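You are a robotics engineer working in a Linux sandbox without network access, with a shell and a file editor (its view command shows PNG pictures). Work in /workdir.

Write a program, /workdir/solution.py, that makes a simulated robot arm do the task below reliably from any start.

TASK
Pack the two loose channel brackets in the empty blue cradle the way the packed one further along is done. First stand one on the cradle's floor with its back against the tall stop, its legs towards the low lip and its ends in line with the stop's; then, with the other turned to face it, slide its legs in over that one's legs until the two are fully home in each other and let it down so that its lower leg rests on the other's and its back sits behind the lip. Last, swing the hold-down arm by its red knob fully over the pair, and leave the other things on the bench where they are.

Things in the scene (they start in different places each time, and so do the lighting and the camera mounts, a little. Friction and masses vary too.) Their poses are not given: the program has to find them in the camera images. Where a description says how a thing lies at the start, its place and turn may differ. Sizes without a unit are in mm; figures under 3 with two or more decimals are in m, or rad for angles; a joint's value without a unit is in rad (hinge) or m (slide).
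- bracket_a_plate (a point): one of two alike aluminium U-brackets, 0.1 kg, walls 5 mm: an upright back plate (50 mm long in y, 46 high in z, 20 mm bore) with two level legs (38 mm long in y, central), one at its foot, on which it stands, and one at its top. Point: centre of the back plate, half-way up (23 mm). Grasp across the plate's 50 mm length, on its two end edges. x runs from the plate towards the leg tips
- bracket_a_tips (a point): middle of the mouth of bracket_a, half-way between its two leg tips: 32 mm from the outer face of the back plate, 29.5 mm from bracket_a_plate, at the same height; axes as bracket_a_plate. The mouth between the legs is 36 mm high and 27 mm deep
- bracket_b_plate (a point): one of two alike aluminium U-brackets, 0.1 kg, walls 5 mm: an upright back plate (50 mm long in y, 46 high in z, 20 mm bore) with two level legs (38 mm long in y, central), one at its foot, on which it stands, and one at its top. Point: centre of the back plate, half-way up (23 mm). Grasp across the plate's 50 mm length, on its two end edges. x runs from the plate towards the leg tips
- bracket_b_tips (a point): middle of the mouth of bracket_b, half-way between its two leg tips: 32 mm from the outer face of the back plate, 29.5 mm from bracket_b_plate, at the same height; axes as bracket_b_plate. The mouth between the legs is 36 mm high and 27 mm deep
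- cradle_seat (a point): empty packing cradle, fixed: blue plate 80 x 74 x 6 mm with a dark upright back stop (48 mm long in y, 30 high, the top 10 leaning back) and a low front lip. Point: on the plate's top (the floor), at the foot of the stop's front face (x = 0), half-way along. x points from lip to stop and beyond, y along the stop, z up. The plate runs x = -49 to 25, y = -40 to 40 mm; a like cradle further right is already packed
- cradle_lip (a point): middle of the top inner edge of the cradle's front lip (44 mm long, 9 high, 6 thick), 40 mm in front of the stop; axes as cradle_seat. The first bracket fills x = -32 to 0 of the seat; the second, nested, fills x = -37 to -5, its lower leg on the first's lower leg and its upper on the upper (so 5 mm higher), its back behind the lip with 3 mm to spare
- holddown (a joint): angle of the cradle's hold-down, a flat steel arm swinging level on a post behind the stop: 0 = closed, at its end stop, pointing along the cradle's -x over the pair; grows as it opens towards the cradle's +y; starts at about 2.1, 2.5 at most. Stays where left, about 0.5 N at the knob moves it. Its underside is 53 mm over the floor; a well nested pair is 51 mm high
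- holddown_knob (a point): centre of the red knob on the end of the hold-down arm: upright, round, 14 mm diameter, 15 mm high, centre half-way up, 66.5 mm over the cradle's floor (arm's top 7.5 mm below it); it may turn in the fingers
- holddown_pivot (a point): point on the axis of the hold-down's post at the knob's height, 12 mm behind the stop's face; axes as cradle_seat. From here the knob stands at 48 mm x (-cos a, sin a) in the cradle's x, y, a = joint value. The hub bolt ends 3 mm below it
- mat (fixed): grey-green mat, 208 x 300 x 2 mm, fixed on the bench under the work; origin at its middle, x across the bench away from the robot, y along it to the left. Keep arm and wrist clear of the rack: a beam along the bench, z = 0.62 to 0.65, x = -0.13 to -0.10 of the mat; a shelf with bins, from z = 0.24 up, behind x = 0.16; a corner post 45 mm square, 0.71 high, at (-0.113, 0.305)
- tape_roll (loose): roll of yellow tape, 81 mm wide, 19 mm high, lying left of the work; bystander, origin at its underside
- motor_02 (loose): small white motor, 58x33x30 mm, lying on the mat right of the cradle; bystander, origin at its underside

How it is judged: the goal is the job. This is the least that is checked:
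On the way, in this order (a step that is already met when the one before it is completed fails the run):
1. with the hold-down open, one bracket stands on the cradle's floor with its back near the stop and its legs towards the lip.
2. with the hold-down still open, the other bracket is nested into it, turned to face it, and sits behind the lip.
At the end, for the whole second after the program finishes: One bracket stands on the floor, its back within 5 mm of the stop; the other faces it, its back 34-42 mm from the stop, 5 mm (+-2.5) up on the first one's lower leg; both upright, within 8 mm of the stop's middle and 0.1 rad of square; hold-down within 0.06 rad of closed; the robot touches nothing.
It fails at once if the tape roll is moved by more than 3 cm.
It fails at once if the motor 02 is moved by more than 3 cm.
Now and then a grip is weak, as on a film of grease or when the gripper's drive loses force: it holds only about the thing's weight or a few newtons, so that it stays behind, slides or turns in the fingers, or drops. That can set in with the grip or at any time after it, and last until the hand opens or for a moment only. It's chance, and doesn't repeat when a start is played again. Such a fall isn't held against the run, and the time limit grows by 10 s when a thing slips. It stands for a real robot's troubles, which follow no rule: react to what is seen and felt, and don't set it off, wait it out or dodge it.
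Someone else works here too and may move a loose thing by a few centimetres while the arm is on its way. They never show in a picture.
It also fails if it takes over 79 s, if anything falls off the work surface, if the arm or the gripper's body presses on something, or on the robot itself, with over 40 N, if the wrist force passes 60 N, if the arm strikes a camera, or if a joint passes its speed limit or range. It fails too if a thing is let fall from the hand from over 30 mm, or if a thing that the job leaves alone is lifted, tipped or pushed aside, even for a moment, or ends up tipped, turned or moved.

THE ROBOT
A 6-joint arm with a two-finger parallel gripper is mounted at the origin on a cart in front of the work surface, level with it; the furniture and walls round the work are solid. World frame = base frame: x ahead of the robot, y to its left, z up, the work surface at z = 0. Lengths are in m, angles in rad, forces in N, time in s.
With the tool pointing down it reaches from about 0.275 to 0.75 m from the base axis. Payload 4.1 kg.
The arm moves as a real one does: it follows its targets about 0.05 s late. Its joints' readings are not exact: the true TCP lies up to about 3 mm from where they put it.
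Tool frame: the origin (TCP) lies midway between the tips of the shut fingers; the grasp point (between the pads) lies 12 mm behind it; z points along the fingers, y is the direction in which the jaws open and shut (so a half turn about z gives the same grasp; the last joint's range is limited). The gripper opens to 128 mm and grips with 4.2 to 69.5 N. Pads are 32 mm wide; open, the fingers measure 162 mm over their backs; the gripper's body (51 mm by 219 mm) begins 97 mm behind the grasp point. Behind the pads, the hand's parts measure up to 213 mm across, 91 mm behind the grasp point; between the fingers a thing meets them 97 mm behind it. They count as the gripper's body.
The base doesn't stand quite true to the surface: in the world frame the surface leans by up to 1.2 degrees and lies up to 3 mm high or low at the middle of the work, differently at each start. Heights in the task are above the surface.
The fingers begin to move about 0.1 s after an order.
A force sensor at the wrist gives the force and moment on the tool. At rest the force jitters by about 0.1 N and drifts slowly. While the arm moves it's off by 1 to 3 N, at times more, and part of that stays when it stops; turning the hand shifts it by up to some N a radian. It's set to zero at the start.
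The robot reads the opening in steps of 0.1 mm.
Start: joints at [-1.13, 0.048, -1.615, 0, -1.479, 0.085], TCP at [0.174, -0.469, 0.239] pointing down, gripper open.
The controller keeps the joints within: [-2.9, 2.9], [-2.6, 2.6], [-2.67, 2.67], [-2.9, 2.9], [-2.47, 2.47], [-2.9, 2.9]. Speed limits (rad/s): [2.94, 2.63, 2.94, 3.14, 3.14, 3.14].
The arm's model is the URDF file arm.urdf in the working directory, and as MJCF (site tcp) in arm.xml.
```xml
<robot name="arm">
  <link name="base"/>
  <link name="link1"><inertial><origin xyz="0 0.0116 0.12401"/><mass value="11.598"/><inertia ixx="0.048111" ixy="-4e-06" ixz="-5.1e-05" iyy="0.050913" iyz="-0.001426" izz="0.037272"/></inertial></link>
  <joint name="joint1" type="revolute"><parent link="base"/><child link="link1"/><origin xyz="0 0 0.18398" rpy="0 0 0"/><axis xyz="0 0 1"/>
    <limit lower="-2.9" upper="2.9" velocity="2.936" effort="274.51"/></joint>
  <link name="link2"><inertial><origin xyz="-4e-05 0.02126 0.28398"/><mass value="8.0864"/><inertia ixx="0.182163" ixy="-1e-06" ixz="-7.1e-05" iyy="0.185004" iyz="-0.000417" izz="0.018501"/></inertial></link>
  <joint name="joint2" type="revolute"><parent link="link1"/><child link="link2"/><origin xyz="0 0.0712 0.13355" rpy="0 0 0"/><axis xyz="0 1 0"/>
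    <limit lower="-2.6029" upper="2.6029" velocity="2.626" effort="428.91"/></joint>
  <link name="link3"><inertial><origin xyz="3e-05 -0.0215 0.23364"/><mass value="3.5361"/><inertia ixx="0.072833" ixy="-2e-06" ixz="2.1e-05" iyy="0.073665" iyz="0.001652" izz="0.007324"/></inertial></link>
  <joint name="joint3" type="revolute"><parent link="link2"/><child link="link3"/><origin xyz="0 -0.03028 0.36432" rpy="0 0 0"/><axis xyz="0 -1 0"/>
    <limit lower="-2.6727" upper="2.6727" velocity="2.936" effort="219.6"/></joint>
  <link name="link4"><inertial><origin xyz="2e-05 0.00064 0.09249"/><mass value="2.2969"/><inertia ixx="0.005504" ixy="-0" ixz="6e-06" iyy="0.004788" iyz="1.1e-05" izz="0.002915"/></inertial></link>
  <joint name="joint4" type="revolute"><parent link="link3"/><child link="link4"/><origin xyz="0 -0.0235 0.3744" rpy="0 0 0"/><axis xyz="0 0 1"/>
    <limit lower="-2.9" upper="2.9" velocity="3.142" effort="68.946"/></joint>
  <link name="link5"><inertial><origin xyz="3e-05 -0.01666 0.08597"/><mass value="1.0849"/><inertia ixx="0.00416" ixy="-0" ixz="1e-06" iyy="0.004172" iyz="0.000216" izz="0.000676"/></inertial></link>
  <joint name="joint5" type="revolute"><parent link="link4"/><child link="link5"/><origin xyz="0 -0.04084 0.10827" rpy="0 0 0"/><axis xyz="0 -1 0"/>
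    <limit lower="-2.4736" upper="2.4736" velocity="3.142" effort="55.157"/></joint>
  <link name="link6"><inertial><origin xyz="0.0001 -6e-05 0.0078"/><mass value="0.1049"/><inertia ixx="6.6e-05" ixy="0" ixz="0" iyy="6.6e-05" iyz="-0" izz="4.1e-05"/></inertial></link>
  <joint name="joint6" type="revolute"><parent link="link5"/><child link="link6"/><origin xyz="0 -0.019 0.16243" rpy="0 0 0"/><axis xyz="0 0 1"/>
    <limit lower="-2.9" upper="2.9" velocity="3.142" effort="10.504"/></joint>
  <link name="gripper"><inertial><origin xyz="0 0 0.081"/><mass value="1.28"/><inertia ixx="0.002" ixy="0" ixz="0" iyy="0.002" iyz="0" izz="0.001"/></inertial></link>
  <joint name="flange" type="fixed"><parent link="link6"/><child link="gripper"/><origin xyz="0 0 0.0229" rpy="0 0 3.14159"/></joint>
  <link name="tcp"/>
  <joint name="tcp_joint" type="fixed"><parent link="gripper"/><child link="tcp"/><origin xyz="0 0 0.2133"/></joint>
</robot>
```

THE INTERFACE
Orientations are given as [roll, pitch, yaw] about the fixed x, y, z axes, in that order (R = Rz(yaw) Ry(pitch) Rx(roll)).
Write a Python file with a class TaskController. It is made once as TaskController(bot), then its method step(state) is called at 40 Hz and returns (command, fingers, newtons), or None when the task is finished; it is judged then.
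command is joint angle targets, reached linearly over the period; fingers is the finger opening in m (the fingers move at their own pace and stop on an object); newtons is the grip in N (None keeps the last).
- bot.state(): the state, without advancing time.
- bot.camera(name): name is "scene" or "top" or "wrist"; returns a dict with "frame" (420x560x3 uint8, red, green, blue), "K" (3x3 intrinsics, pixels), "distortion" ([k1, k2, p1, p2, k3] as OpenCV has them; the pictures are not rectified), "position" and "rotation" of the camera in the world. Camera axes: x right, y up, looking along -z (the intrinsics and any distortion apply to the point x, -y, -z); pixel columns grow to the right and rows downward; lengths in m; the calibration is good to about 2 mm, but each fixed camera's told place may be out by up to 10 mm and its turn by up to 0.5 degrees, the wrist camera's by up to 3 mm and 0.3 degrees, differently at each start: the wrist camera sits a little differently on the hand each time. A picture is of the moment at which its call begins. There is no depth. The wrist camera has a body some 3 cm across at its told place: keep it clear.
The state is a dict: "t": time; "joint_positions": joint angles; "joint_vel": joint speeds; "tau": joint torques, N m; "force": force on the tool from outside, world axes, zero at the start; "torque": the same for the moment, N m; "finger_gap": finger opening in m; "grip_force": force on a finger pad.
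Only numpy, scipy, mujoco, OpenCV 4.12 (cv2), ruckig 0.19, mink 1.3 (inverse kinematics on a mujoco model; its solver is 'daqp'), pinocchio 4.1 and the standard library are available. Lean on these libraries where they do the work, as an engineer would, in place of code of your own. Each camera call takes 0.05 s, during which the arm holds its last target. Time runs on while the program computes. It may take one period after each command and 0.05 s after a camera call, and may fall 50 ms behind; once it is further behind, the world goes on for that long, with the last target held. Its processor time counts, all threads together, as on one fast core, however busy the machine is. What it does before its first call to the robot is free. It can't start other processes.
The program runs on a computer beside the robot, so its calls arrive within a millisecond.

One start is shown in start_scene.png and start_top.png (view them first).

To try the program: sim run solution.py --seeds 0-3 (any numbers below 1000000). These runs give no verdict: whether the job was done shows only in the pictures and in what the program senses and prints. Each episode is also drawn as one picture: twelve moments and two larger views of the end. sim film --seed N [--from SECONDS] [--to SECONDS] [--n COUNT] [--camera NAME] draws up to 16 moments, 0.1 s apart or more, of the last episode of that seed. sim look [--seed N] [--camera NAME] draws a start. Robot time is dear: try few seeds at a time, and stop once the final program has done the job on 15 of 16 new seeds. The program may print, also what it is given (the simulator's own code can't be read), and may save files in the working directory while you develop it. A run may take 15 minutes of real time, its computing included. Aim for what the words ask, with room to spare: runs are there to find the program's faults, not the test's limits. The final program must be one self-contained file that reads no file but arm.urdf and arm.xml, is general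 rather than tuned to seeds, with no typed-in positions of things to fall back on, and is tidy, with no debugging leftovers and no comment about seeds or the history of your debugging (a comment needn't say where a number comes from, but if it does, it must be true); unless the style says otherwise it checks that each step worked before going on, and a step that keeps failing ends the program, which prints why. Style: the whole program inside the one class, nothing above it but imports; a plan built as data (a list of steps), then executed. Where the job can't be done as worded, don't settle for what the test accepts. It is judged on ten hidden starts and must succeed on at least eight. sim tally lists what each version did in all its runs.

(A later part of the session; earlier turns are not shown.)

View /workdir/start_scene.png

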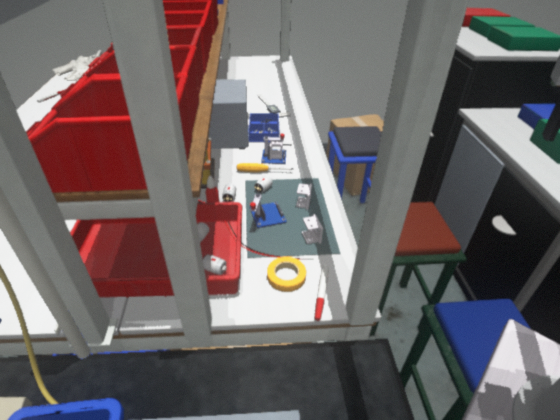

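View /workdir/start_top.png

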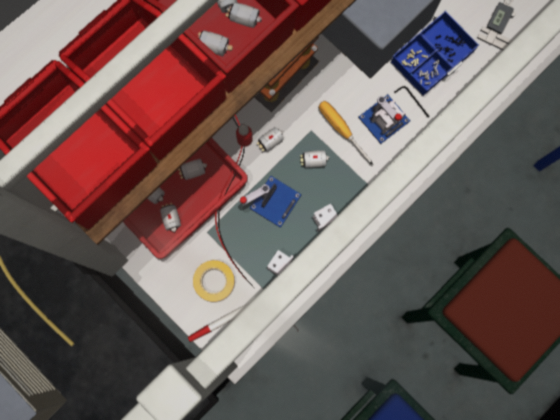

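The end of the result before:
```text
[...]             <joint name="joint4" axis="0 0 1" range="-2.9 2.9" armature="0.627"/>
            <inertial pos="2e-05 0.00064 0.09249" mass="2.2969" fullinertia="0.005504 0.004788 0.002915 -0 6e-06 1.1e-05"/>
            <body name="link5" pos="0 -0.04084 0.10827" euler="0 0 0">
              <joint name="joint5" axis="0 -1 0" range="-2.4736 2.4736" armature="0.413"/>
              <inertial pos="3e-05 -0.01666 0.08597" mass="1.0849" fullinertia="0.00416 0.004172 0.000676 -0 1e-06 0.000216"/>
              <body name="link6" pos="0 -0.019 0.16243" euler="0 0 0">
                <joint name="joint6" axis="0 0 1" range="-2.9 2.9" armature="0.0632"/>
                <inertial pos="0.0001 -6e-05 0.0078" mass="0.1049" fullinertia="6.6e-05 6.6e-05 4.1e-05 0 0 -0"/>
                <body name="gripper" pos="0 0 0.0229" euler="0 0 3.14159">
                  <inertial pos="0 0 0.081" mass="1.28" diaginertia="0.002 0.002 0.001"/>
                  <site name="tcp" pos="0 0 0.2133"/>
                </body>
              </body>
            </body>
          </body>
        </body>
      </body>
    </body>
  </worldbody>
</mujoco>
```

```bash
cd /workdir && sed -n 283,570p solution.py
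```

```bash
cd /workdir && sed -n 570,850p solution.py
```

```bash
cd /workdir && cat dev/wrap.txt dev/off.py dev/mc.py dev/show.py; cat dev/zt.txt dev/x.txt dev/l.txt
```

```text

    def choose_station(self, side, direction):
        """A free place on the mat where the held bracket can be taken from its next side."""
        here = self.brackets[self.active][:2, 3]
        spots = sorted(product(np.arange(-0.07, 0.03, 0.015), np.arange(-0.105, 0.11, 0.015)),
                       key=lambda spot: norm(spot - here))
        relief = self.relief(self.active, 0.008)
        lean = self.coordinates(self.hand())[4]
        best, best_room = None, 1.1 * self.RACK_MARGIN
        for (x, y), slant in product(spots, (-0.15, 0)):
            place = self.pose(x, y, 0, slant - direction * np.pi / 4 - side * np.pi / 2)
            if not self.is_clear(self.pose(z=0.001) @ place, self.BRACKET, relief):
                continue
            room = self.grasp_room(place, side + direction, self.LEANS[0], relief)
            if room > best_room:
                room = min(room, self.grasp_room(place, side, lean, relief))
            if room > best_room:
                best, best_room = place, room
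            if best_room > 2 * self.RACK_MARGIN:
                break
        if best is None:
            raise self.Fault("there is no free place to turn the bracket")
        return best

    def grasp_room(self, bracket, side, lean, relief):
        """The arm's distance from the rack in a grasp; negative if the grasp is impossible."""
        hand = self.grasp(bracket, side, lean)
        if abs(self.coordinates(hand)[3]) > 1.4:
            return -1
        if not self.is_clear(hand, self.fingers(self.width(side) + self.JAW_PLAY), relief):
            return -1
        return self.arm_room([self.above(hand), hand])

    def pick(self, side, lean):
        """Lifts the active bracket; False if it turns out to stand somewhere else."""
        self.opening = self.width(side) + self.JAW_PLAY
        yield from self.travel(self.above(self.grasp(self.brackets[self.active], side, lean)))
        if self.relocate() > 0.005:
            return False
        yield from self.move(self.grasp(self.brackets[self.active], side, lean), 0.08)
        yield from self.settle()
        if self.relocate() > 0.004:
            yield from self.release()
            return False
        yield from self.shut(self.width(side), self.GRIP)
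        self.in_hand = inv(self.hand(self.state["joint_positions"])) @ self.brackets[self.active]
        self.refuge = self.hand()
        rise = max(self.CARRY_HEIGHTS[0] - self.foot_height(), 0.003)
        yield from self.move(self.pose(z=rise) @ self.hand(), 0.1, needs_grip=True)
        yield from self.measure_grip()
        return True

    def carry(self, place):
        """Brings the held bracket over a place, as low as what lies on the way allows."""
        relief = self.relief(self.active, 0.004)
        load = [(np.eye(4), self.fingers(self.held_gap)), (self.in_hand, self.BRACKET)]
        here = self.hand() @ self.in_hand
        if self.over_cradle(here) and self.over_cradle(place):
            yield from self.move(self.holding(self.at_height(place, self.CARRY_HEIGHTS[0])), 0.04)
            return
        detours = [[]] + [[self.pose(*(corner - place[:2, 3])) @ place]
                          for corner in ((place[0, 3], here[1, 3]), (here[0, 3], place[1, 3]))]
        hooked = norm((here - self.brackets[1 - self.active])[:2, 3]) < 0.034
        heights = self.CARRY_HEIGHTS[:1] if hooked else self.CARRY_HEIGHTS
        for room, height, detour in product((self.RACK_MARGIN, self.RACK_MARGIN / 2), heights, detours):
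            route = [self.holding(self.at_height(p, height)) for p in (here, *detour, place)]
            if self.route_is_clear(route, load, relief) and self.arm_room(self.along(route, 6)) > room:
                for hand in route[int(height == self.CARRY_HEIGHTS[0]):]:
                    yield from self.move(hand, 0.15, needs_grip=True)
                self.refuge = self.hand()
                return
        raise self.Fault("there is no clear way for the bracket")

    def set_down(self, place):
        yield from self.carry(place)
        yield from self.measure_grip()
        yield from self.move(self.holding(self.at_height(place, 0.004)), 0.06)
        yield from self.touch((0, 0, -1), 0.008)
        yield from self.release()

    def present(self, which, short):
        """Holds the bracket short of its slot and measures it and the cradle in one picture."""
        here = self.hand() @ self.in_hand
        if which == 1 and self.over_cradle(here):
            short = max(-(inv(self.slot(1)) @ here)[0, 3], 0.005)
        yield from self.carry(self.slot(which, short))
        view = yield from self.measure_grip()
        self.refit_cradle(view)
        if which == 1:
            self.refit_bracket(view, 1 - self.active)
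            if self.packed(0) is None:
                raise self.Fault("the first bracket has left its place")
        if self.tilt(self.holding(self.slot(which)) @ self.in_hand) > 0.04:
            raise self.Fault("the bracket has turned in the fingers")
        ready = self.holding(self.at_height(self.slot(which, short), self.CARRY_HEIGHTS[0]))
        if self.distance(ready @ self.in_hand, self.hand() @ self.in_hand) > 0.003:
            yield from self.move(ready, 0.04)

    def measure_grip(self):
        """Updates how the bracket sits between the fingers; returns the picture used."""
        yield from self.settle()
        view = self.look()
        pinch = self.pose(*self.PINCH)
        best, best_support = None, 0
        for turn in (0, 0.15, -0.15, 0.3, -0.3, 0.45, -0.45):
            guess = view.hand @ pinch @ self.twist([0, 0, 0, 0, turn, 0]) @ inv(pinch) @ self.in_hand
            found, support = self.fit(view, self.bracket_shape, guess, (3, 3, 1, 5, 60, 30),
                                      self.solids(self.active))
            if support - 0.1 * bool(turn) > best_support:
                best, best_support = found, support - 0.1 * bool(turn)
            if best_support > 0.85:
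                break
        if best_support < 0.6:
            raise self.Fault("the bracket is not seen in the fingers")
        self.in_hand = inv(view.hand) @ best
        return view

    def shut(self, width, newtons):
        """Grips a thing, with so little spare travel that the fingers cannot flick it if it slips."""
        self.opening, self.newtons = width - 0.006, newtons
        yield from self.wait_for_fingers()
        self.held_gap = self.state["finger_gap"]
        if abs(self.held_gap - width) > 0.003:
            raise self.Fault(f"the fingers shut to {1000 * self.held_gap:.1f} mm")

    def slipped(self):
        return self.held_gap is not None and self.state["finger_gap"] < self.held_gap - 0.0025

    def grip_is_weak(self):
        return self.in_hand is not None and self.state["grip_force"] < 0.8 * self.newtons

    def release(self):
        """Opens the fingers and raises the hand."""
        if self.in_hand is not None:
            self.brackets[self.active] = self.hand() @ self.in_hand
        if self.held_gap is not None:
            self.opening = self.held_gap + self.JAW_PLAY
            self.in_hand = self.held_gap = None
            yield from self.wait_for_fingers()
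        if self.hand()[2, 3] < self.TRAVEL_HEIGHT:
            yield from self.move(self.above(self.hand()), 0.2)

    # ------------------------------------------------------------------ poses

    @staticmethod
    def twist(vector):
        pose = np.eye(4)
        pose[:3, 3] = vector[:3]
        pose[:3, :3] = Rotation.from_rotvec(vector[3:]).as_matrix()
        return pose

    def pose(self, x=0.0, y=0.0, z=0.0, yaw=0.0):
        return self.twist([x, y, z, 0, 0, yaw])

    @staticmethod
    def apply(pose, points):
        return np.asarray(points) @ pose[:3, :3].T + pose[:3, 3]

    @staticmethod
    def yaw(pose):
        return np.arctan2(-pose[0, 1], pose[1, 1])

    @staticmethod
    def tilt(pose):
        return np.arccos(min(pose[2, 2], 1.0))

    def distance(self, bracket, other):
        """How far apart two poses of a bracket are at its furthest corner."""
        corners = self.corners(self.BRACKET)
        return norm(self.apply(bracket, corners) - self.apply(other, corners), axis=1).max()

    def level(self, pose):
        return self.pose(*pose[:3, 3], self.yaw(pose))

    def at_height(self, pose, z):
        return self.pose(z=z - pose[2, 3]) @ pose

    def hand_pose(self, x, y, z, heading, lean, roll=0.0):
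        """The fingers point down and, by the lean, ahead along the heading; camera on top."""
        pose = self.pose(x, y, z)
        pose[:3, :3] = Rotation.from_euler("ZYX", [heading, -lean, roll]).as_matrix() * [1, -1, -1]
        return pose

    @staticmethod
    def coordinates(hand):
        """The inverse of hand_pose."""
        return np.r_[hand[:3, 3], Rotation.from_matrix(hand[:3, :3] * [1, -1, -1]).as_euler("ZYX") * [1, -1, 1]]

    def overview(self):
        """The hand's pose from which the wrist camera sees the whole mat."""
        return self.hand_pose(-0.11, 0.015, 0.17, 0, self.VIEW_LEAN)

    def above(self, hand):
        """Over a grasp and drawn back a little, so that the place shows between the fingers."""
        x, y, z, heading, lean, _ = self.coordinates(hand)
        return self.hand_pose(x - 0.008 * np.cos(heading), y - 0.008 * np.sin(heading),
                              z + self.HOVER, heading, lean)

    @staticmethod
    def width(side):
        return 0.032 if side % 2 else 0.050

    def grasp(self, bracket, side, lean):
        """Across the plate's end edges or, from an end, across its back and upper leg's tip."""
        if side % 2:
            on_bracket, on_hand = (0, 0, 0.0435), self.pose(0, 0, -0.017)
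        else:
            # From the legs' side the fingertips have to stay above the stop.
            on_bracket, on_hand = (-0.0135, 0, 0.043 if side % 4 else 0.038), self.pose(*self.PINCH)
        heading = self.yaw(bracket) + side * np.pi / 2
        return self.hand_pose(*self.apply(bracket, on_bracket), heading, lean) @ inv(on_hand)

    def holding(self, place):
        """The hand's pose that has the held bracket at a place, as upright as the arm allows."""
        heading, lean, roll = self.coordinates(self.level(place) @ inv(self.in_hand))[3:]
        hand = self.hand_pose(0, 0, 0, heading, np.clip(lean, self.LEANS[-1], self.LEANS[0] + 0.15), roll)
        bracket = hand @ self.in_hand
        foot = self.apply(bracket, self.corners(self.BRACKET))[:, 2].min()
        return self.pose(*(place[:3, 3] - [*bracket[:2, 3], foot])) @ hand

    def foot_height(self):
        return self.apply(self.hand() @ self.in_hand, self.corners(self.BRACKET))[:, 2].min()

    def slot(self, which, short=0.0, over=0.0):
        """Where the first (0) or second (1) bracket belongs, or short of and over that."""
        x, z, yaw = ((-0.016, 0.0, np.pi), (-0.021, 0.005, 0.0))[which]
        return self.cradle @ self.pose(x - short, 0, z + over, yaw)

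    def packed(self, which):
        """The index of the bracket last seen in a slot, if any."""
        for index, bracket in enumerate(self.brackets):
            error = inv(self.slot(which)) @ bracket
            if ((abs(error[:3, 3]) < (0.0025, 0.004, 0.003)).all()
                    and abs(self.yaw(error)) < 0.06 and self.tilt(error) < 0.07):
                return index
        return None

    def over_cradle(self, pose):
        x, y = (inv(self.cradle) @ pose)[:2, 3]
        return -0.060 < x < 0.025 and abs(y) < 0.045

    def holddown_angle(self):
        return -self.yaw(inv(self.cradle) @ self.holddown)

    def knob_grasp(self, angle, outwards=0.0, upwards=0.0):
        """The fingertips round the top half of the knob, their low corner just above its arm."""
        arm = self.holddown @ self.pose(yaw=self.holddown_angle() - angle)
        knob = self.apply(arm, (-self.KNOB_REACH - outwards, 0, self.KNOB_TOP - 0.004 + upwards))
        return self.hand_pose(*knob, 0, self.KNOB_LEAN) @ self.pose(0.006, 0, 0.004)

    # ------------------------------------------------------------------ the arm

    def build_arm(self):
        """The arm's model with capsules round its links and hand, and a movable rack."""
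        spec = mujoco.MjSpec.from_file("arm.xml")
        capsules = [("link2", (0, 0.02, 0, 0, 0.02, 0.364), 0.065),
                    ("link3", (0, -0.0235, 0, 0, -0.0235, 0.374), 0.058),
                    ("link4", (0, 0.02, 0.108, 0, -0.04, 0.108), 0.052),
                    ("link5", (0, -0.019, 0, 0, -0.019, 0.17), 0.040),
                    ("gripper", (0, -0.086, 0.03, 0, 0.086, 0.03), 0.034),
                    ("gripper", (0, -0.086, 0.09, 0, 0.086, 0.09), 0.034),
                    ("gripper", (0.03, 0.014, 0.02, 0.067, 0.014, 0.02), 0.025)]
        rim = [(0.06 * np.sin(a), 0.109, 0.364 + 0.06 * np.cos(a)) for a in np.linspace(0, 2 * np.pi, 13)]
        capsules += [("link2", a + b, 0.006) for a, b in zip(rim, rim[1:])]     # end of the elbow's motor
        links = [spec.body(body).add_geom(type=mujoco.mjtGeom.mjGEOM_CAPSULE, fromto=ends, size=[radius, 0, 0])
                 for body, ends, radius in capsules]
        rack = spec.worldbody.add_body(mocap=True)
        parts = [rack.add_geom(type=mujoco.mjtGeom.mjGEOM_BOX, pos=(box[1::2] + box[::2]) / 2,
                               size=(box[1::2] - box[::2]) / 2) for box in self.RACK]
        self.arm = mink.Configuration(spec.compile())
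        self.rack_pairs = [(link.id, part.id) for link, part in product(links, parts)]
        self.reach = mink.FrameTask("tcp", "site", position_cost=1.0, orientation_cost=0.3)
        self.limits = [mink.ConfigurationLimit(self.arm.model)]

    def hand(self, joints=None):
        """The hand's pose at the given joint angles, by default the commanded ones."""
        self.arm.update(self.joints if joints is None else joints)
        return inv(self.mat) @ self.arm.get_transform_frame_to_world("tcp", "site").as_matrix()

    def force(self):
        return self.mat[:3, :3].T @ self.state["force"]

    def solve(self, hand, joints):
        """Joint angles for a pose of the hand, near the given ones; None if there are none."""
        self.reach.set_target(mink.SE3.from_matrix(self.mat @ hand))
        self.arm.update(np.array(joints))
        for _ in range(20):
            change = mink.solve_ik(self.arm, [self.reach], 1.0, "daqp", damping=1e-6, limits=self.limits)
```

```text
            change = mink.solve_ik(self.arm, [self.reach], 1.0, "daqp", damping=1e-6, limits=self.limits)
            self.arm.integrate_inplace(change, 0.4 / max(abs(change).max(), 0.4))
            if norm(self.reach.compute_error(self.arm)) < 1e-4:
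                return self.arm.q
        return None

    def rack_distance(self, joints):
        rack = self.mat @ self.rack
        self.arm.data.mocap_pos[0] = rack[:3, 3]
        mujoco.mju_mat2Quat(self.arm.data.mocap_quat[0], rack[:3, :3].flatten())
        self.arm.update(joints)
        return min(mujoco.mj_geomDistance(self.arm.model, self.arm.data, link, part, 0.2, None)
                   for link, part in self.rack_pairs)

    def arm_room(self, hands):
        """The arm's least distance from the rack at some poses; negative if one is out of reach."""
        room, joints = np.inf, self.joints
        for hand in hands:
            joints = self.solve(hand, joints)
            if joints is None or (abs(joints) > self.arm.model.jnt_range[:, 1] - 0.03).any():
                return -1
            room = min(room, self.rack_distance(joints))
        return room

    def profile(self, start, goal, speed, acceleration):
        """A jerk-limited straight line, one point per period."""
        request = ruckig.InputParameter(len(start))
        request.current_position, request.target_position = list(start), list(goal)
        request.max_velocity, request.max_acceleration = list(speed), list(acceleration)
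        request.max_jerk = [5 * a for a in acceleration]
        request.synchronization = ruckig.Synchronization.Phase
        line = ruckig.Trajectory(len(start))
        ruckig.Ruckig(len(start)).calculate(request, line)
        times = np.linspace(0, line.duration, int(line.duration / self.PERIOD) + 2)[1:]
        return [np.array(line.at_time(t)[0]) for t in times]

    def joint_path(self, hands):
        path = [self.joints]
        for hand in hands:
            joints = self.solve(hand, path[-1])
            if joints is None:
                raise self.Fault("the way is out of the arm's reach")
            periods = int((abs(joints - path[-1]) / (0.7 * self.JOINT_SPEED * self.PERIOD)).max()) + 1
            path.extend(np.linspace(path[-1], joints, periods + 1)[1:])
        return path[1:]

    def line_to(self, hand, speed):
        start, goal = np.round([self.coordinates(self.hand()), self.coordinates(hand)], 6)
        line = self.profile(start, goal, np.repeat([speed, 0.6 + 4 * speed], 3),
                            np.repeat([0.08 + 2 * speed, 1 + 10 * speed], 3))
        return self.joint_path(self.hand_pose(*point) for point in line)

    def follow(self, path, force_limit=15.0, needs_grip=False):
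        """Runs a joint path that is clear of the rack; stops at a knock or a slip.

        A move that needs a firm grip is also broken off if the grip weakens early on; later
        its end is the nearest safe place.
        """
        if min(self.rack_distance(joints) for joints in path[::-4]) < self.RACK_MARGIN / 2:
            raise self.Fault("the way passes too near the rack")
        unloaded = self.force()
        for index, self.joints in enumerate(path):
            yield
            if self.slipped():
                raise self.Fault("the grip has slipped")
            if needs_grip and index < 0.35 * len(path) and self.grip_is_weak():
                raise self.Fault("the grip has gone weak")
            if min(norm(self.force() - unloaded), norm(self.force())) > force_limit:
                for self.joints in path[index::-1][1:8]:
                    yield
                raise self.Fault("the hand met something on its way")

    def move(self, hand, speed, needs_grip=False):
        yield from self.follow(self.line_to(hand, speed), 8.0 + 30 * speed, needs_grip)

    def travel(self, hand):
        """Takes the empty hand to a pose, over whatever is in the way, and lets it come to rest."""
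        fingers = self.fingers(max(self.opening, self.state["finger_gap"]))
        if not self.route_is_clear([self.hand(), hand], [(np.eye(4), fingers)], self.relief(None, 0.006)):
            for pose in (self.hand(), hand):
                yield from self.move(self.at_height(pose, max(pose[2, 3], self.TRAVEL_HEIGHT)), 0.25)
        yield from self.move(hand, 0.25)
        yield from self.settle()

    def touch(self, direction, distance, speed=0.009):
        """Creeps along a direction until something resists, or for the distance at most."""
        direction = np.asarray(direction, float)
        path = self.line_to(self.pose(*direction * distance) @ self.hand(), speed)
        yield from self.settle()
        unloaded = self.force()
        for index, self.joints in enumerate(path):
            yield
            if self.slipped():
                raise self.Fault("the grip has slipped")
            if (unloaded - self.force()) @ direction > 2.5:
                self.joints = path[max(index - 3, 0)]
                break
        yield from self.wait(0.1)

    def wait(self, seconds):
        for _ in range(round(seconds / self.PERIOD)):
            yield

    def settle(self):
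        yield from self.wait(0.1)
        for _ in range(20):
            if abs(self.state["joint_vel"]).max() < 0.015:
                return
            yield

    def wait_for_fingers(self):
        yield from self.wait(0.2)
        for _ in range(15):
            before = self.state["finger_gap"]
            yield from self.wait(0.1)
            if abs(self.state["finger_gap"] - before) < 0.0003:
                return

    # ------------------------------------------------------------------ free space

    @staticmethod
    def fingers(gap):
        return np.array([[-0.016, 0.016, y, y + 0.017, -0.10, 0] for y in (gap / 2, -gap / 2 - 0.017)])

    @staticmethod
    def corners(boxes):
        return np.array([corner for box in boxes for corner in product(*box.reshape(3, 2))])

    def solids(self, without=None):
        """The known things as (pose, boxes), leaving out one bracket."""
        things = [(self.cradle, self.CRADLE), (self.holddown, self.HOLDDOWN)]
        things += [(pose, self.BRACKET) for index, pose in enumerate(self.brackets) if index != without]
        return [thing for thing in things if thing[0] is not None]

    def cells(self, points):
        """Row and column of points in the map of the mat."""
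        index = np.rint((points[..., :2] - self.map[0, 0, :2]) / self.CELL).astype(np.int32)
        return np.clip(index, 0, np.int32(self.map.shape[:2]) - 1)

    def relief(self, without, margin):
        """A map of how high things stand, each widened by a margin."""
        heights = self.clutter.copy()
        for pose, boxes in self.solids(without):
            for box in boxes:
                corners = self.apply(pose, self.corners([box]))
                hull = cv2.convexHull(self.cells(corners)[:, ::-1].copy())
                heights = np.maximum(heights, cv2.fillConvexPoly(0 * heights, hull, corners[:, 2].max()))
        size = 2 * round(margin / self.CELL) + 1
        return cv2.dilate(heights, cv2.getStructuringElement(cv2.MORPH_ELLIPSE, (size, size)))

    def is_clear(self, pose, boxes, relief):
        points = self.apply(pose, np.vstack([box[::2] + self.lattice * (box[1::2] - box[::2]) for box in boxes]))
        return (points[:, 2] > relief[tuple(self.cells(points).T)]).all()

    def route_is_clear(self, route, load, relief):
        """Whether solids fixed to the hand, as (pose, boxes), can go straight from pose to pose."""
        return all(self.is_clear(hand @ pose, boxes, relief) for hand in self.along(route, 14) for pose, boxes in load)

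    def along(self, route, count):
        """Poses of the hand between each two of a route."""
        for start, goal in zip(route, route[1:]):
            for point in np.linspace(self.coordinates(start), self.coordinates(goal), count + 2)[1:-1]:
                yield self.hand_pose(*point)

    # ------------------------------------------------------------------ pictures

    def build_shapes(self):
        def level(outline, z):
            return [(x, y, z) for x, y in outline]

        def rectangle(x0, x1, half, z):
            return level([(x0, -half), (x1, -half), (x1, half), (x0, half), (x0, -half)], z)

        def circle(x, radius, z, y=0):
            return [(x + radius * np.cos(a), y + radius * np.sin(a), z) for a in np.linspace(0, 2 * np.pi, 17)]

        outline = self.BRACKET_OUTLINE
        edges = [level(outline, 0), level(outline, 46), level(outline[2:6], 5), level(outline[2:6], 41)]
        edges += [[(x, y, 0), (x, y, 46)] for x, y in product((-16, -11), (-25, 25))]
        edges += [circle(5, 3.3, 46, y) for y in (-10, 10)]
        self.bracket_shape = self.shape(edges, 2, self.BRACKET)
        self.bracket_top = self.shape([level(outline, 0)], 1)
        self.bracket_face = np.array([*product((-14.5, -12.5), range(-22, 23, 4), [46]),
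                                      *product((-8, -3, 12), range(-16, 17, 4), [46])]) / 1000
        self.mat_shape = self.shape([rectangle(-104, 104, 150, 0)[:4], [(-104, -150, -2), (-104, 150, -2)]], 5)
        foot = 1000 * self.POST + rectangle(-22.5, 22.5, 22.5, -2)
        self.post_shape = self.shape([foot] + [[(x, y, 0), (x, y, 120)] for x, y, _ in foot[1::2]], 4, self.RACK[:1])
        self.cradle_shape = self.shape(
            [rectangle(-49, 25, 40, 0)[:4], [(-49, -40, -6), (-49, 40, -6)], rectangle(-46, -40, 22, 9)[:4],
             [(0, -24, 20), (0, -24, 0), (0, 24, 0), (0, 24, 20)], circle(12, 5.6, 63.5)], 2, self.CRADLE)
        self.holddown_shape = self.shape(
            [[(-9, y, 59), (-44, y, 59)] for y in (-7, 7)] + [circle(0, 5.6, 63.5), circle(-48, 7, 73)], 2)
        self.map = self.grid((-0.14, 0.14), (-0.19, 0.19), self.CELL)
        self.lattice = np.array(list(product(np.linspace(0, 1, 6), np.linspace(0, 1, 6), np.linspace(0, 1, 11))))

    @staticmethod
    def shape(polylines, spacing, boxes=()):
        """Points and directions along a thing's edges (given in mm), and the boxes that hide them."""
        points, directions = [], []
        for line in map(np.array, polylines):
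            for a, b in zip(line, line[1:]):
                count = max(int(norm(b - a) / spacing), 1)
                points += [a + (b - a) * (i + 0.5) / count for i in range(count)]
                directions += [(b - a) / norm(b - a)] * count
        return SimpleNamespace(points=np.array(points) / 1000, directions=np.array(directions), boxes=boxes)

    @staticmethod
    def grid(x_range, y_range, cell):
        x, y = np.meshgrid(np.arange(*x_range, cell), np.arange(*y_range, cell), indexing="ij")
        return np.dstack([x, y, 0 * x])

    def look(self, name="wrist"):
        state = self.bot.state()
        shot = self.bot.camera(name)
        hand = self.hand(np.array(state["joint_positions"]))
        camera = self.pose(*shot["position"])
        camera[:3, :3] = Rotation.from_euler("xyz", shot["rotation"]).as_matrix() * [1, -1, -1]
        camera = inv(self.mat) @ camera
        if name == "wrist":
            camera[:3, 3] -= hand[:3, :3] @ self.camera_shift
        gripper = np.vstack([self.fingers(state["finger_gap"]) + np.tile([-0.001, 0.001], 3),
                             [-0.027, 0.027, -0.11, 0.11, -0.18, -0.102]])
        rgb = shot["frame"].astype(np.float32)
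        return SimpleNamespace(rgb=rgb, smooth=cv2.GaussianBlur(rgb, (0, 0), 0.8), K=np.array(shot["K"]),
                               distortion=np.array(shot["distortion"]), camera=camera, hand=hand,
                               gap=state["finger_gap"], gripper=[(hand, gripper)])

    def project(self, view, points):
        local = self.apply(inv(view.camera), points)
        pixels, _ = cv2.projectPoints(local.reshape(-1, 3), np.zeros(3), np.zeros(3), view.K, view.distortion)
        return pixels.reshape(*local.shape[:-1], 2)

    @staticmethod
    def sample(image, pixels):
        return cv2.remap(image, pixels.astype(np.float32), None, cv2.INTER_LINEAR)

    def colours(self, view, points):
        """The smoothed picture at a two-dimensional array of points."""
        return self.sample(view.smooth, self.project(view, points))

    @staticmethod
    def tints(rgb):
        """Brightness, green over red and blue over green as logarithms; shadows change only the first."""
        red, green, blue = np.moveaxis(np.log(rgb + 6), -1, 0)
        return (red + green + blue) / 3, green - red, blue - green

    def visible(self, view, points, solids):
        """Which points are in the picture with none of the solids before them."""
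        pixels = self.project(view, points)
        seen = ((pixels > 4) & (pixels < np.array(view.rgb.shape[1::-1]) - 5)).all(1)
        for pose, boxes in solids:
            if len(boxes):
                eye = self.apply(inv(pose), view.camera[:3, 3])
                rays = (self.apply(inv(pose), points) - eye)[:, None] + 1e-12
                low, high = (boxes[:, ::2] + 1e-4 - eye) / rays, (boxes[:, 1::2] - 1e-4 - eye) / rays
                enter, leave = np.minimum(low, high).max(2), np.maximum(low, high).min(2)
                seen &= ~((enter < leave) & (enter < 1) & (leave > 0)).any(1)
        return seen

    def find_edges(self, view, pixels, normals, reach):
        """Offset along each normal to the likeliest edge within reach (pixels), and its contrast."""
        offsets = np.arange(-reach - 2.5, reach + 2.6, 0.5)
        rgb = self.sample(view.rgb, pixels[:, None] + offsets[:, None] * normals[:, None])
        bright, green, blue = (abs(tint[:, 4:] - tint[:, :-4]) for tint in self.tints(rgb + 10))
        contrast = 0.5 * np.tanh(4 * bright) + np.tanh(10 * np.hypot(green, 0.4 * blue))
        contrast *= np.clip((norm(rgb[:, 4:] - rgb[:, :-4], axis=2) - 6) / 10, 0, 1)    # drops mere noise
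        slope = norm(rgb[:, 4:] ** 2 - rgb[:, :-4] ** 2, axis=2)                        # undoes the gamma
        offsets = offsets[2:-2]
        peaks = (slope == ndimage.maximum_filter1d(slope, 3, axis=1)) & (abs(offsets) <= reach)
        merit = peaks * contrast * (1 - 0.5 * (offsets / reach) ** 2)
        rows, best = np.arange(len(pixels)), merit[:, 1:-1].argmax(1) + 1
        before, at, after = (slope[rows, best + i] for i in (-1, 0, 1))
        fraction = np.clip(0.5 * (after - before) / (2 * at - before - after + 1e-6), -0.5, 0.5)
        return offsets[best] + 0.5 * fraction, (peaks * contrast)[rows, best]

    def fit(self, view, shape, guess, doubt, solids=(), reaches=(8, 5, 3, 2, 2)):
        """Moves a shape onto the picture's edges; returns its pose and the share of edge found.

        The doubt is how far the guess may be out along and about its own axes, in mm and mrad.
        """
        stiffness = np.diag((1000 / np.array(doubt)) ** 2)
```

```text


import pickle as _pk, sys as _sys
_Base = TaskController
def _six(P): return np.round(np.r_[P[:3,3]*1000,Rotation.from_matrix(P[:3,:3]).as_euler('xyz',degrees=True)],1).tolist()
class TaskController(_Base):
    def __init__(s, bot):
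        s.L=[]; s.V=[]; s.S=[]; super().__init__(bot)
    def note(s,*a): s.L.append('%.2f '%s.state['t']+' '.join(map(str,a)))
    def step(s, st):
        try: r=super().step(st)
        except Exception:
            import traceback; print(traceback.format_exc()); r=None
        s.S.append((st,s.joints.copy(),s.opening))
        if st['t']>78: r=None
        if r is None:
            import time
            _pk.dump(dict(L=s.L,S=s.S,mat=s.mat,V=[{**vars(v),'smooth':None,'rgb':cv2.imencode('.png',v.rgb.astype('u1'))[1]} for v in s.V]),open('/workdir/dev/new_%d.pkl'%(time.time()*1000%1e9),'wb'))
        return r
    def look(s,name='wrist'):
        v=super().look(name); v.fits=[]; v.t=s.state['t']; v.who=_sys._getframe(1).f_code.co_name; v.known=dict(mat=s.mat,cradle=s.cradle,holddown=s.holddown,brackets=list(s.brackets),active=s.active,in_hand=s.in_hand); s.V.append(v); return v
    def fit(s,view,shape,guess,*a,**k):
        r=super().fit(view,shape,guess,*a,**k)
        n=[k for k,x in vars(s).items() if x is shape]; view.fits.append((n[0] if n else 'tips',guess,r[0],r[1])); return r
    def shut(s,*a):
        yield from super().shut(*a); s.note('shut',s.state['finger_gap'],round(s.state['grip_force'],1),np.round(s.force(),1))
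    def touch(s,d,*a):
        h=s.hand(); f=s.force(); m=0
        for _ in super().touch(d,*a): yield; m=max(m,norm(s.force()-f))
        s.note('touch',np.round(d,0),'went %.1f peak %.1f'%(norm((s.hand()-h)[:3,3])*1000,m),np.round(s.force()-f,1))
    def measure_grip(s):
        a=s.in_hand; v=yield from super().measure_grip(); s.note('grip',_six(inv(a)@s.in_hand),round(max(f[3] for f in v.fits),2)); return v
    def relocate(s):
        a=s.brackets[s.active]; r=super().relocate(); s.note('reloc',_six(inv(a)@s.brackets[s.active]),round(s.V[-1].fits[0][3],2)); return r
    def survey(s):
        yield from super().survey(); s.note('survey',[_six(b) for b in s.brackets],round(s.holddown_angle(),2),'post',np.round(s.apply(s.mat@s.rack,(-.113,.305,0)),3),_six(s.rack))
    def inspect_cradle(s):
        yield from super().inspect_cradle(); s.note('inspect',[_six(inv(s.cradle)@b) for b in s.brackets if s.over_cradle(b)],'hd %.3f'%s.holddown_angle(),[(f[0][0],round(float(f[3]),2)) for f in s.V[-1].fits if f[0][0]!='h'])
import sys,os,pickle,time; os.chdir('/workdir'); sys.path.insert(0,'/workdir')
from solution import *
np.set_printoptions(suppress=True,linewidth=200,precision=1)
class Bot:
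    def state(s): return s.d['st']
    def camera(s,n): return s.d[n]
class T(TaskController):
    log=[]
    def fit(s,*a,**k):
        r=super().fit(*a,**k); s.log.append(round(r[1],2)); return r
    def sup(s):
        l=[float(x) for x in s.log]; s.log.clear(); return l
def six(P): return np.r_[P[:3,3]*1000,Rotation.from_matrix(P[:3,:3]).as_euler('xyz',degrees=True)]
def draw(c,v,items,k=2):
    im=cv2.resize(v.rgb.astype('u1'),None,fx=k,fy=k,interpolation=cv2.INTER_CUBIC)
    for sh,P in items:
        p=c.apply(P,sh.points); p=p[c.visible(v,p,[(P,sh.boxes)]+v.gripper)]
        if len(p):
            for u in c.project(v,p): cv2.circle(im,tuple(np.rint((u+.5)*k-.5).astype(int)),1,(255,0,255),-1)
    return im[:340*k,:,::-1]
if __name__=='__main__':
  ims=[]
  for sd in (1,2,5,6,7,8,10,11,13,14):
    o=pickle.load(open('dev/d%d.pkl'%sd,'rb')); b=Bot(); b.d=o[0]; c=T(b); t=time.process_time()
    c.mat=c.find_mat(c.look('top')); print('==',sd,'top',six(c.mat),round(time.process_time()-t,2))
    b.d=o[1]; v=c.look(); print(' told',six(inv(v.hand)@v.camera)); c.calibrate_camera(v); print(' shift',c.camera_shift*1000,c.sup())
    v=c.look(); m=c.fit_mat(v); c.mat=c.mat@m; print(' mat',six(c.mat),c.sup())
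    v=c.look(); c.cradle=c.find_cradle(v); print(' cradle',six(c.cradle),c.sup()); t=time.process_time()
    c.brackets=c.find_brackets(v); print(' br',[six(x) for x in c.brackets],c.sup(),round(time.process_time()-t,2))
    c.holddown=c.find_holddown(v); print(' hd',round(c.holddown_angle(),3),c.sup()); c.clutter=c.find_clutter(v)
    ims.append(draw(c,v,[(c.mat_shape,np.eye(4)),(c.cradle_shape,c.cradle),(c.holddown_shape,c.holddown)]+[(c.bracket_shape,x) for x in c.brackets])[:620,120:980])
    c.joints=b.d['st']['joint_positions'];t=time.process_time()
    c.active,sd_,ln=c.choose_grasp(range(2),2); t1=time.process_time();print(' grasp',c.active,sd_,six(c.choose_station(sd_,1)),round(t1-t,2),round(time.process_time()-t1,2),[[round(c.grasp_room(c.brackets[i],k,ln,c.relief(i,.002)),3) for k in range(4)] for i in (0,1)])
    b.d=o[2]; c.active=int(np.argmin([x[1,3] for x in c.brackets])); B=c.brackets[c.active]; c.relocate(); print(' reloc',six(inv(B)@c.brackets[c.active]),c.sup())
    b.d=o[2]; k=c.camera_shift.copy(); c.calibrate_camera(c.look()); print(" shift66",(c.camera_shift-k)*1000,c.sup()); c.camera_shift=k
    b.d=o[3]; C=c.cradle; v=c.look(); c.refit_cradle(v); c.holddown=c.find_holddown(v); print(' recradle',six(inv(C)@c.cradle),six(inv(c.cradle)@c.holddown),round(c.holddown_angle(),3),c.sup())
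  cv2.imwrite('dev/o.png',np.vstack([np.hstack([ims[a],ims[b]]) for a,b in ((1,2),(4,8))]))
  np.set_printoptions(precision=2)
  fp=c.hand_pose(-0.26, 0.17, 0.17, 0.6, c.LEANS[0]); x,y=(c.mat@fp)[:2,3]; q=c.solve(fp,[np.arctan2(y,x)-.4,*c.FLIPPED_POSTURE]); q0=o[0]['st']['joint_positions']
  for qq in np.linspace(q0,q,9): print('path',qq,c.hand(qq)[:3,3],c.rack_distance(qq))
def load(sd):
    d=pickle.load(open('dev/r%s.pkl'%sd,'rb')); b=Bot(); b.d={'st':d['S'][0][0]}; return d,T(b)
def getv(d,i,c=None):
    v=SimpleNamespace(**d['V'][int(i)]); v.rgb=cv2.imdecode(v.rgb,1).astype('f4'); v.smooth=cv2.GaussianBlur(v.rgb,(0,0),.8)
    if c: vars(c).update(v.known); c.brackets=list(c.brackets)
    return v
from off import *
import io,contextlib,collections
rng=np.random.default_rng(int(sys.argv[1]));U=rng.uniform
class K(TaskController):
    def approach_bench(s): yield
    def survey(s): yield from s.travel(s.overview()); s.brackets=s.B
    def relocate(s): return 0
    def measure_grip(s): yield
    def refit_cradle(s,v): pass
    def refit_bracket(s,v,i): pass
    def look(s): pass
    def find_holddown(s,v): return s.holddown
    def inspect_cradle(s):
        yield
        if s.active is None: s.holddown=s.cradle@s.pose(s.PIVOT)
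    def touch(s,d,dist,*a): yield from s.move(s.pose(*np.array(d)*(dist-.004))@s.hand(),.05)
    def shut(s,w,n): s.held_gap=s.opening=w; yield
    def follow(s,p,*a,**k): q=min(p[::-4],key=s.rack_distance);m=s.rack_distance(q);s.at=(s.coordinates(s.hand(q)).round(3).tolist(),s.in_hand is not None) if m<s.mn else s.at;s.mn=min(s.mn,m); yield from super().follow(p,*a,**k)
mins=[]
for n in range(50):
    b=Bot();st=dict(t=0,joint_positions=np.array([-.8,.28,-1.75,-2.57,1.19,1.3]),joint_vel=np.zeros(6),force=np.zeros(3),finger_gap=.128,grip_force=40);b.d={'st':st};c=K(b);c.mn=1
    c.mat=c.pose(.656,-.129,0,np.radians(44.8))@c.pose(U(-.015,.015),U(-.025,.025)); c.rack=inv(c.mat)@c.pose(.377,.031,0,np.radians(44.8))@c.pose(.113,-.305)
    a=U(0,6.3);m0=c.pose(.65,-.12);c.mat=m0@c.twist(np.r_[0,0,0,np.cos(a),np.sin(a),0]*U(.008,.021))@inv(m0)@c.mat
    c.cradle=c.pose(U(.053,.068),U(.005,.045),.006,U(-.23,.23));c.holddown=c.cradle@c.pose(c.PIVOT,yaw=-U(1.9,2.2))
    c.B=[c.pose(U(-.048,-.028),U(-.075,-.018),0,U(-.6,.6)),c.pose(U(-.048,-.028),U(.078,.122),0,U(-.6,.6))]
    if n%2: a=U(0,6.3);k=rng.integers(2);c.B[k]=c.pose(.035*np.cos(a),.035*np.sin(a))@c.B[k]
    c.clutter=.035*(norm(c.map[...,:2]-(.06,-.11),axis=2)<.035)+.015*(abs(c.map[...,1])>.17); B0=[six(x)[[0,1,5]] for x in c.B]
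    o=io.StringIO()
    with contextlib.redirect_stdout(o):
        while (r:=c.step(st)) is not None and o.getvalue().count('\n')==o.getvalue().count('done'): st=dict(st,t=st['t']+.025,joint_positions=c.joints,finger_gap=r[1])
    mins.append(c.mn)
    if c.mn<.015: print(n,'tight',round(c.mn*1000),c.at)
    if 'packed' not in o.getvalue(): print(n,B0,six(c.cradle)[[0,1,5]],o.getvalue().splitlines()[-1])
print('min rack mm',np.sort(mins)[:8]*1000)
from off import *
d=pickle.load(open('dev/r%s.pkl'%sys.argv[1],'rb')); b=Bot(); b.d={'st':d['S'][0][0]}; c=T(b)
if len(sys.argv)==2: print('\n'.join(d['L'])); print([(i,round(v['t'],1),v['who'][:7]) for i,v in enumerate(d['V'])])
else:
    ims=[]
    for i in sys.argv[2:]:
        v=getv(d,i); best={}
        for n,g,P,s in v.fits:
            if n!='tips' and s>best.get(n,(0,-1))[1]: best[n]=(P,s)
        im=cv2.resize(draw(c,v,[(getattr(c,n),P) for n,(P,s) in best.items()]),None,fx=.7,fy=.7,interpolation=cv2.INTER_AREA)
        cv2.putText(im,'%s %.1f %s %s'%(i,v.t,v.who,[(n[:4],round(float(s),2)) for n,(P,s) in best.items()]),(5,15),0,.5,(0,255,0)); ims.append(im)
    if len(ims)%2: ims.append(ims[0]*0)
    cv2.imwrite('dev/o.png',np.vstack([np.hstack(ims[k:k+2]) for k in range(0,len(ims),2)]))
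    def execute(s,plan):
        yield from s.approach_bench(); yield from s.survey()
        print('shift',s.camera_shift*1000)
        s.active=0; s.opening=.064; g=s.grasp(s.brackets[0],0,s.LEANS[0]); yield from s.travel(s.above(g)); yield from s.move(g,.08); yield from s.settle()
        v=s.look(); P=s.brackets[0]
        for _ in range(2): P,_=s.fit(v,s.bracket_shape,P,(5,5,20,1,1,80))
        print('free z',P[2,3]*1000)
        for _ in s.touch((0,0,-1),.022):
            yield
        print('finger corner z at contact',s.apply(s.hand(s.state['joint_positions']),s.corners(s.fingers(.064)))[:,2].min()*1000,s.force())
        yield from s.release()
    def execute(s,plan):
        s.mat=s.mat@s.find_mat(s.look('top'))
        for q in ([-.92,1.35,.15,0,-1.,0],[-.85,1.5,.45,0,-1.,0]):
            yield from s.follow(s.profile(s.joints,q,[1]*6,[2]*6),30); yield from s.settle(); s.look('top'); s.look('scene'); s.V[-1].q=s.V[-2].q=s.joints
/workdir/pics/look_5.png
/workdir/pics/look_6.png
/workdir/pics/look_7.png
/workdir/pics/look_8.png
/workdir/pics/look_9.png
/workdir/pics/look_10.png
/workdir/pics/look_11.png
/workdir/pics/look_12.png
/workdir/pics/look_13.png
/workdir/pics/look_14.png
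/workdir/pics/look_15.png
/workdir/pics/look_16.png
```

```bash
cd /workdir && sim film --seed 305 --from 10 --to 11.3 --n 4 --camera top; sim film --seed 312 --from 10 --to 11.3 --n 4 --camera scene; cat dev/trk.py; python - <<'E'
import pickle
h=pickle.load(open('dev/hit.pkl','rb')); print(type(h), h if len(str(h))<1500 else str(h)[:1500])
E
```

```text
picture: /workdir/pics/part_11_305.png
picture: /workdir/pics/part_12_312.png
from off import *
d,c=load(sys.argv[1]);c.mat=d['mat'];S=d['S']
t=np.array([s[0]['t'] for s in S]);P=np.array([c.hand(s[0]['joint_positions'])[:3,3] for s in S]);R=np.array([c.hand(s[1])[:3,3] for s in S]);F=np.array([s[0]['force'] for s in S])@c.mat[:3,:3];g=np.array([s[0]['finger_gap'] for s in S]);gf=np.array([s[0]['grip_force'] for s in S])
e=P-np.roll(R,3,0)*.85-np.roll(R,2,0)*.15;im=np.full((800,1900,3),255,'u1');t0=float(sys.argv[2]) if len(sys.argv)>2 else 0;t1=float(sys.argv[3]) if len(sys.argv)>3 else t[-1];k=1900/(t1-t0)
for s in range(int(t0),int(t1)+1): cv2.line(im,(int((s-t0)*k),0),(int((s-t0)*k),800),(225,)*3);cv2.putText(im,str(s),(int((s-t0)*k),12),0,.35,0)
for y in (360,380,400,420,440,550,600,650,700,750): im[y]=200
for X,y0,sc in((P,160,900),(e,400,2e4),(F,650,10)):
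    for j,col in enumerate(((0,0,255),(0,160,0),(255,0,0))): cv2.polylines(im,[np.c_[(t-t0)*k,y0-sc*X[:,j]][4:].astype('i4')],False,col)
cv2.polylines(im,[np.c_[(t-t0)*k,300-900*g].astype('i4')],False,0);cv2.polylines(im,[np.c_[(t-t0)*k,790-gf].astype('i4')],False,0)
cv2.imwrite('dev/t.png',im)
<class 'tuple'> ([array([-0.77704154,  0.18842186, -1.78497153, -2.5655088 ,  1.20996144,
        1.35933423]), array([-0.77700849,  0.18856873, -1.78486214, -2.5655333 ,  1.2100683 ,
        1.35907788]), array([-0.77691869,  0.18896741, -1.7845651 , -2.56559994,  1.21035835,
        1.35838224]), array([-0.77674325,  0.189744  , -1.78398606, -2.56573041,  1.21092309,
        1.35702845]), array([-0.77645232,  0.19102479, -1.78302974, -2.56594771,  1.21185386,
        1.35479923]), array([-0.77601429,  0.19293653, -1.78159916, -2.56627718,  1.21324175,
        1.35148016]), array([-0.77539483,  0.19560653, -1.77959475, -2.5667478 ,  1.21517737,
        1.34686119]), array([-0.77455574,  0.1991629 , -1.77691326, -2.56739369,  1.21775068,
        1.34073851]), array([-0.77345837,  0.20371473, -1.77346172, -2.5682521 ,  1.22103635,
        1.33295073]), array([-0.77207884,  0.20928745, -1.76920621, -2.56935169,  1.22504718,
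        1.3234893 ]), array([-0.77039469,  0.21588445, -1.76412639, -2.57072142,  1.22977897,
        1.31238961]), array([-0.76837986,  0.22350907, -1.75819914, -2.57239404,  1.23522653,
        1.2996921 ]), array([-0.76600481,  0.23216421, -1.75139897, -2.57440567,  1.24138357,
        1.28544176]), array([-0.76323678,  0.24185196, -1.74369848, -2.57679505,  1.24824266,
        1.26968747]), array([-0.76004003,  0.25257323, -1.73506891, -2.57960292,  1.2557951 ,
        1.25248125]), array([-0.75632765,  0.26427751, -1.72547791, -2.58297236,  1.26401823,
        1.233965
```

View /workdir/pics/part_11_305.png

View /workdir/pics/part_12_312.png

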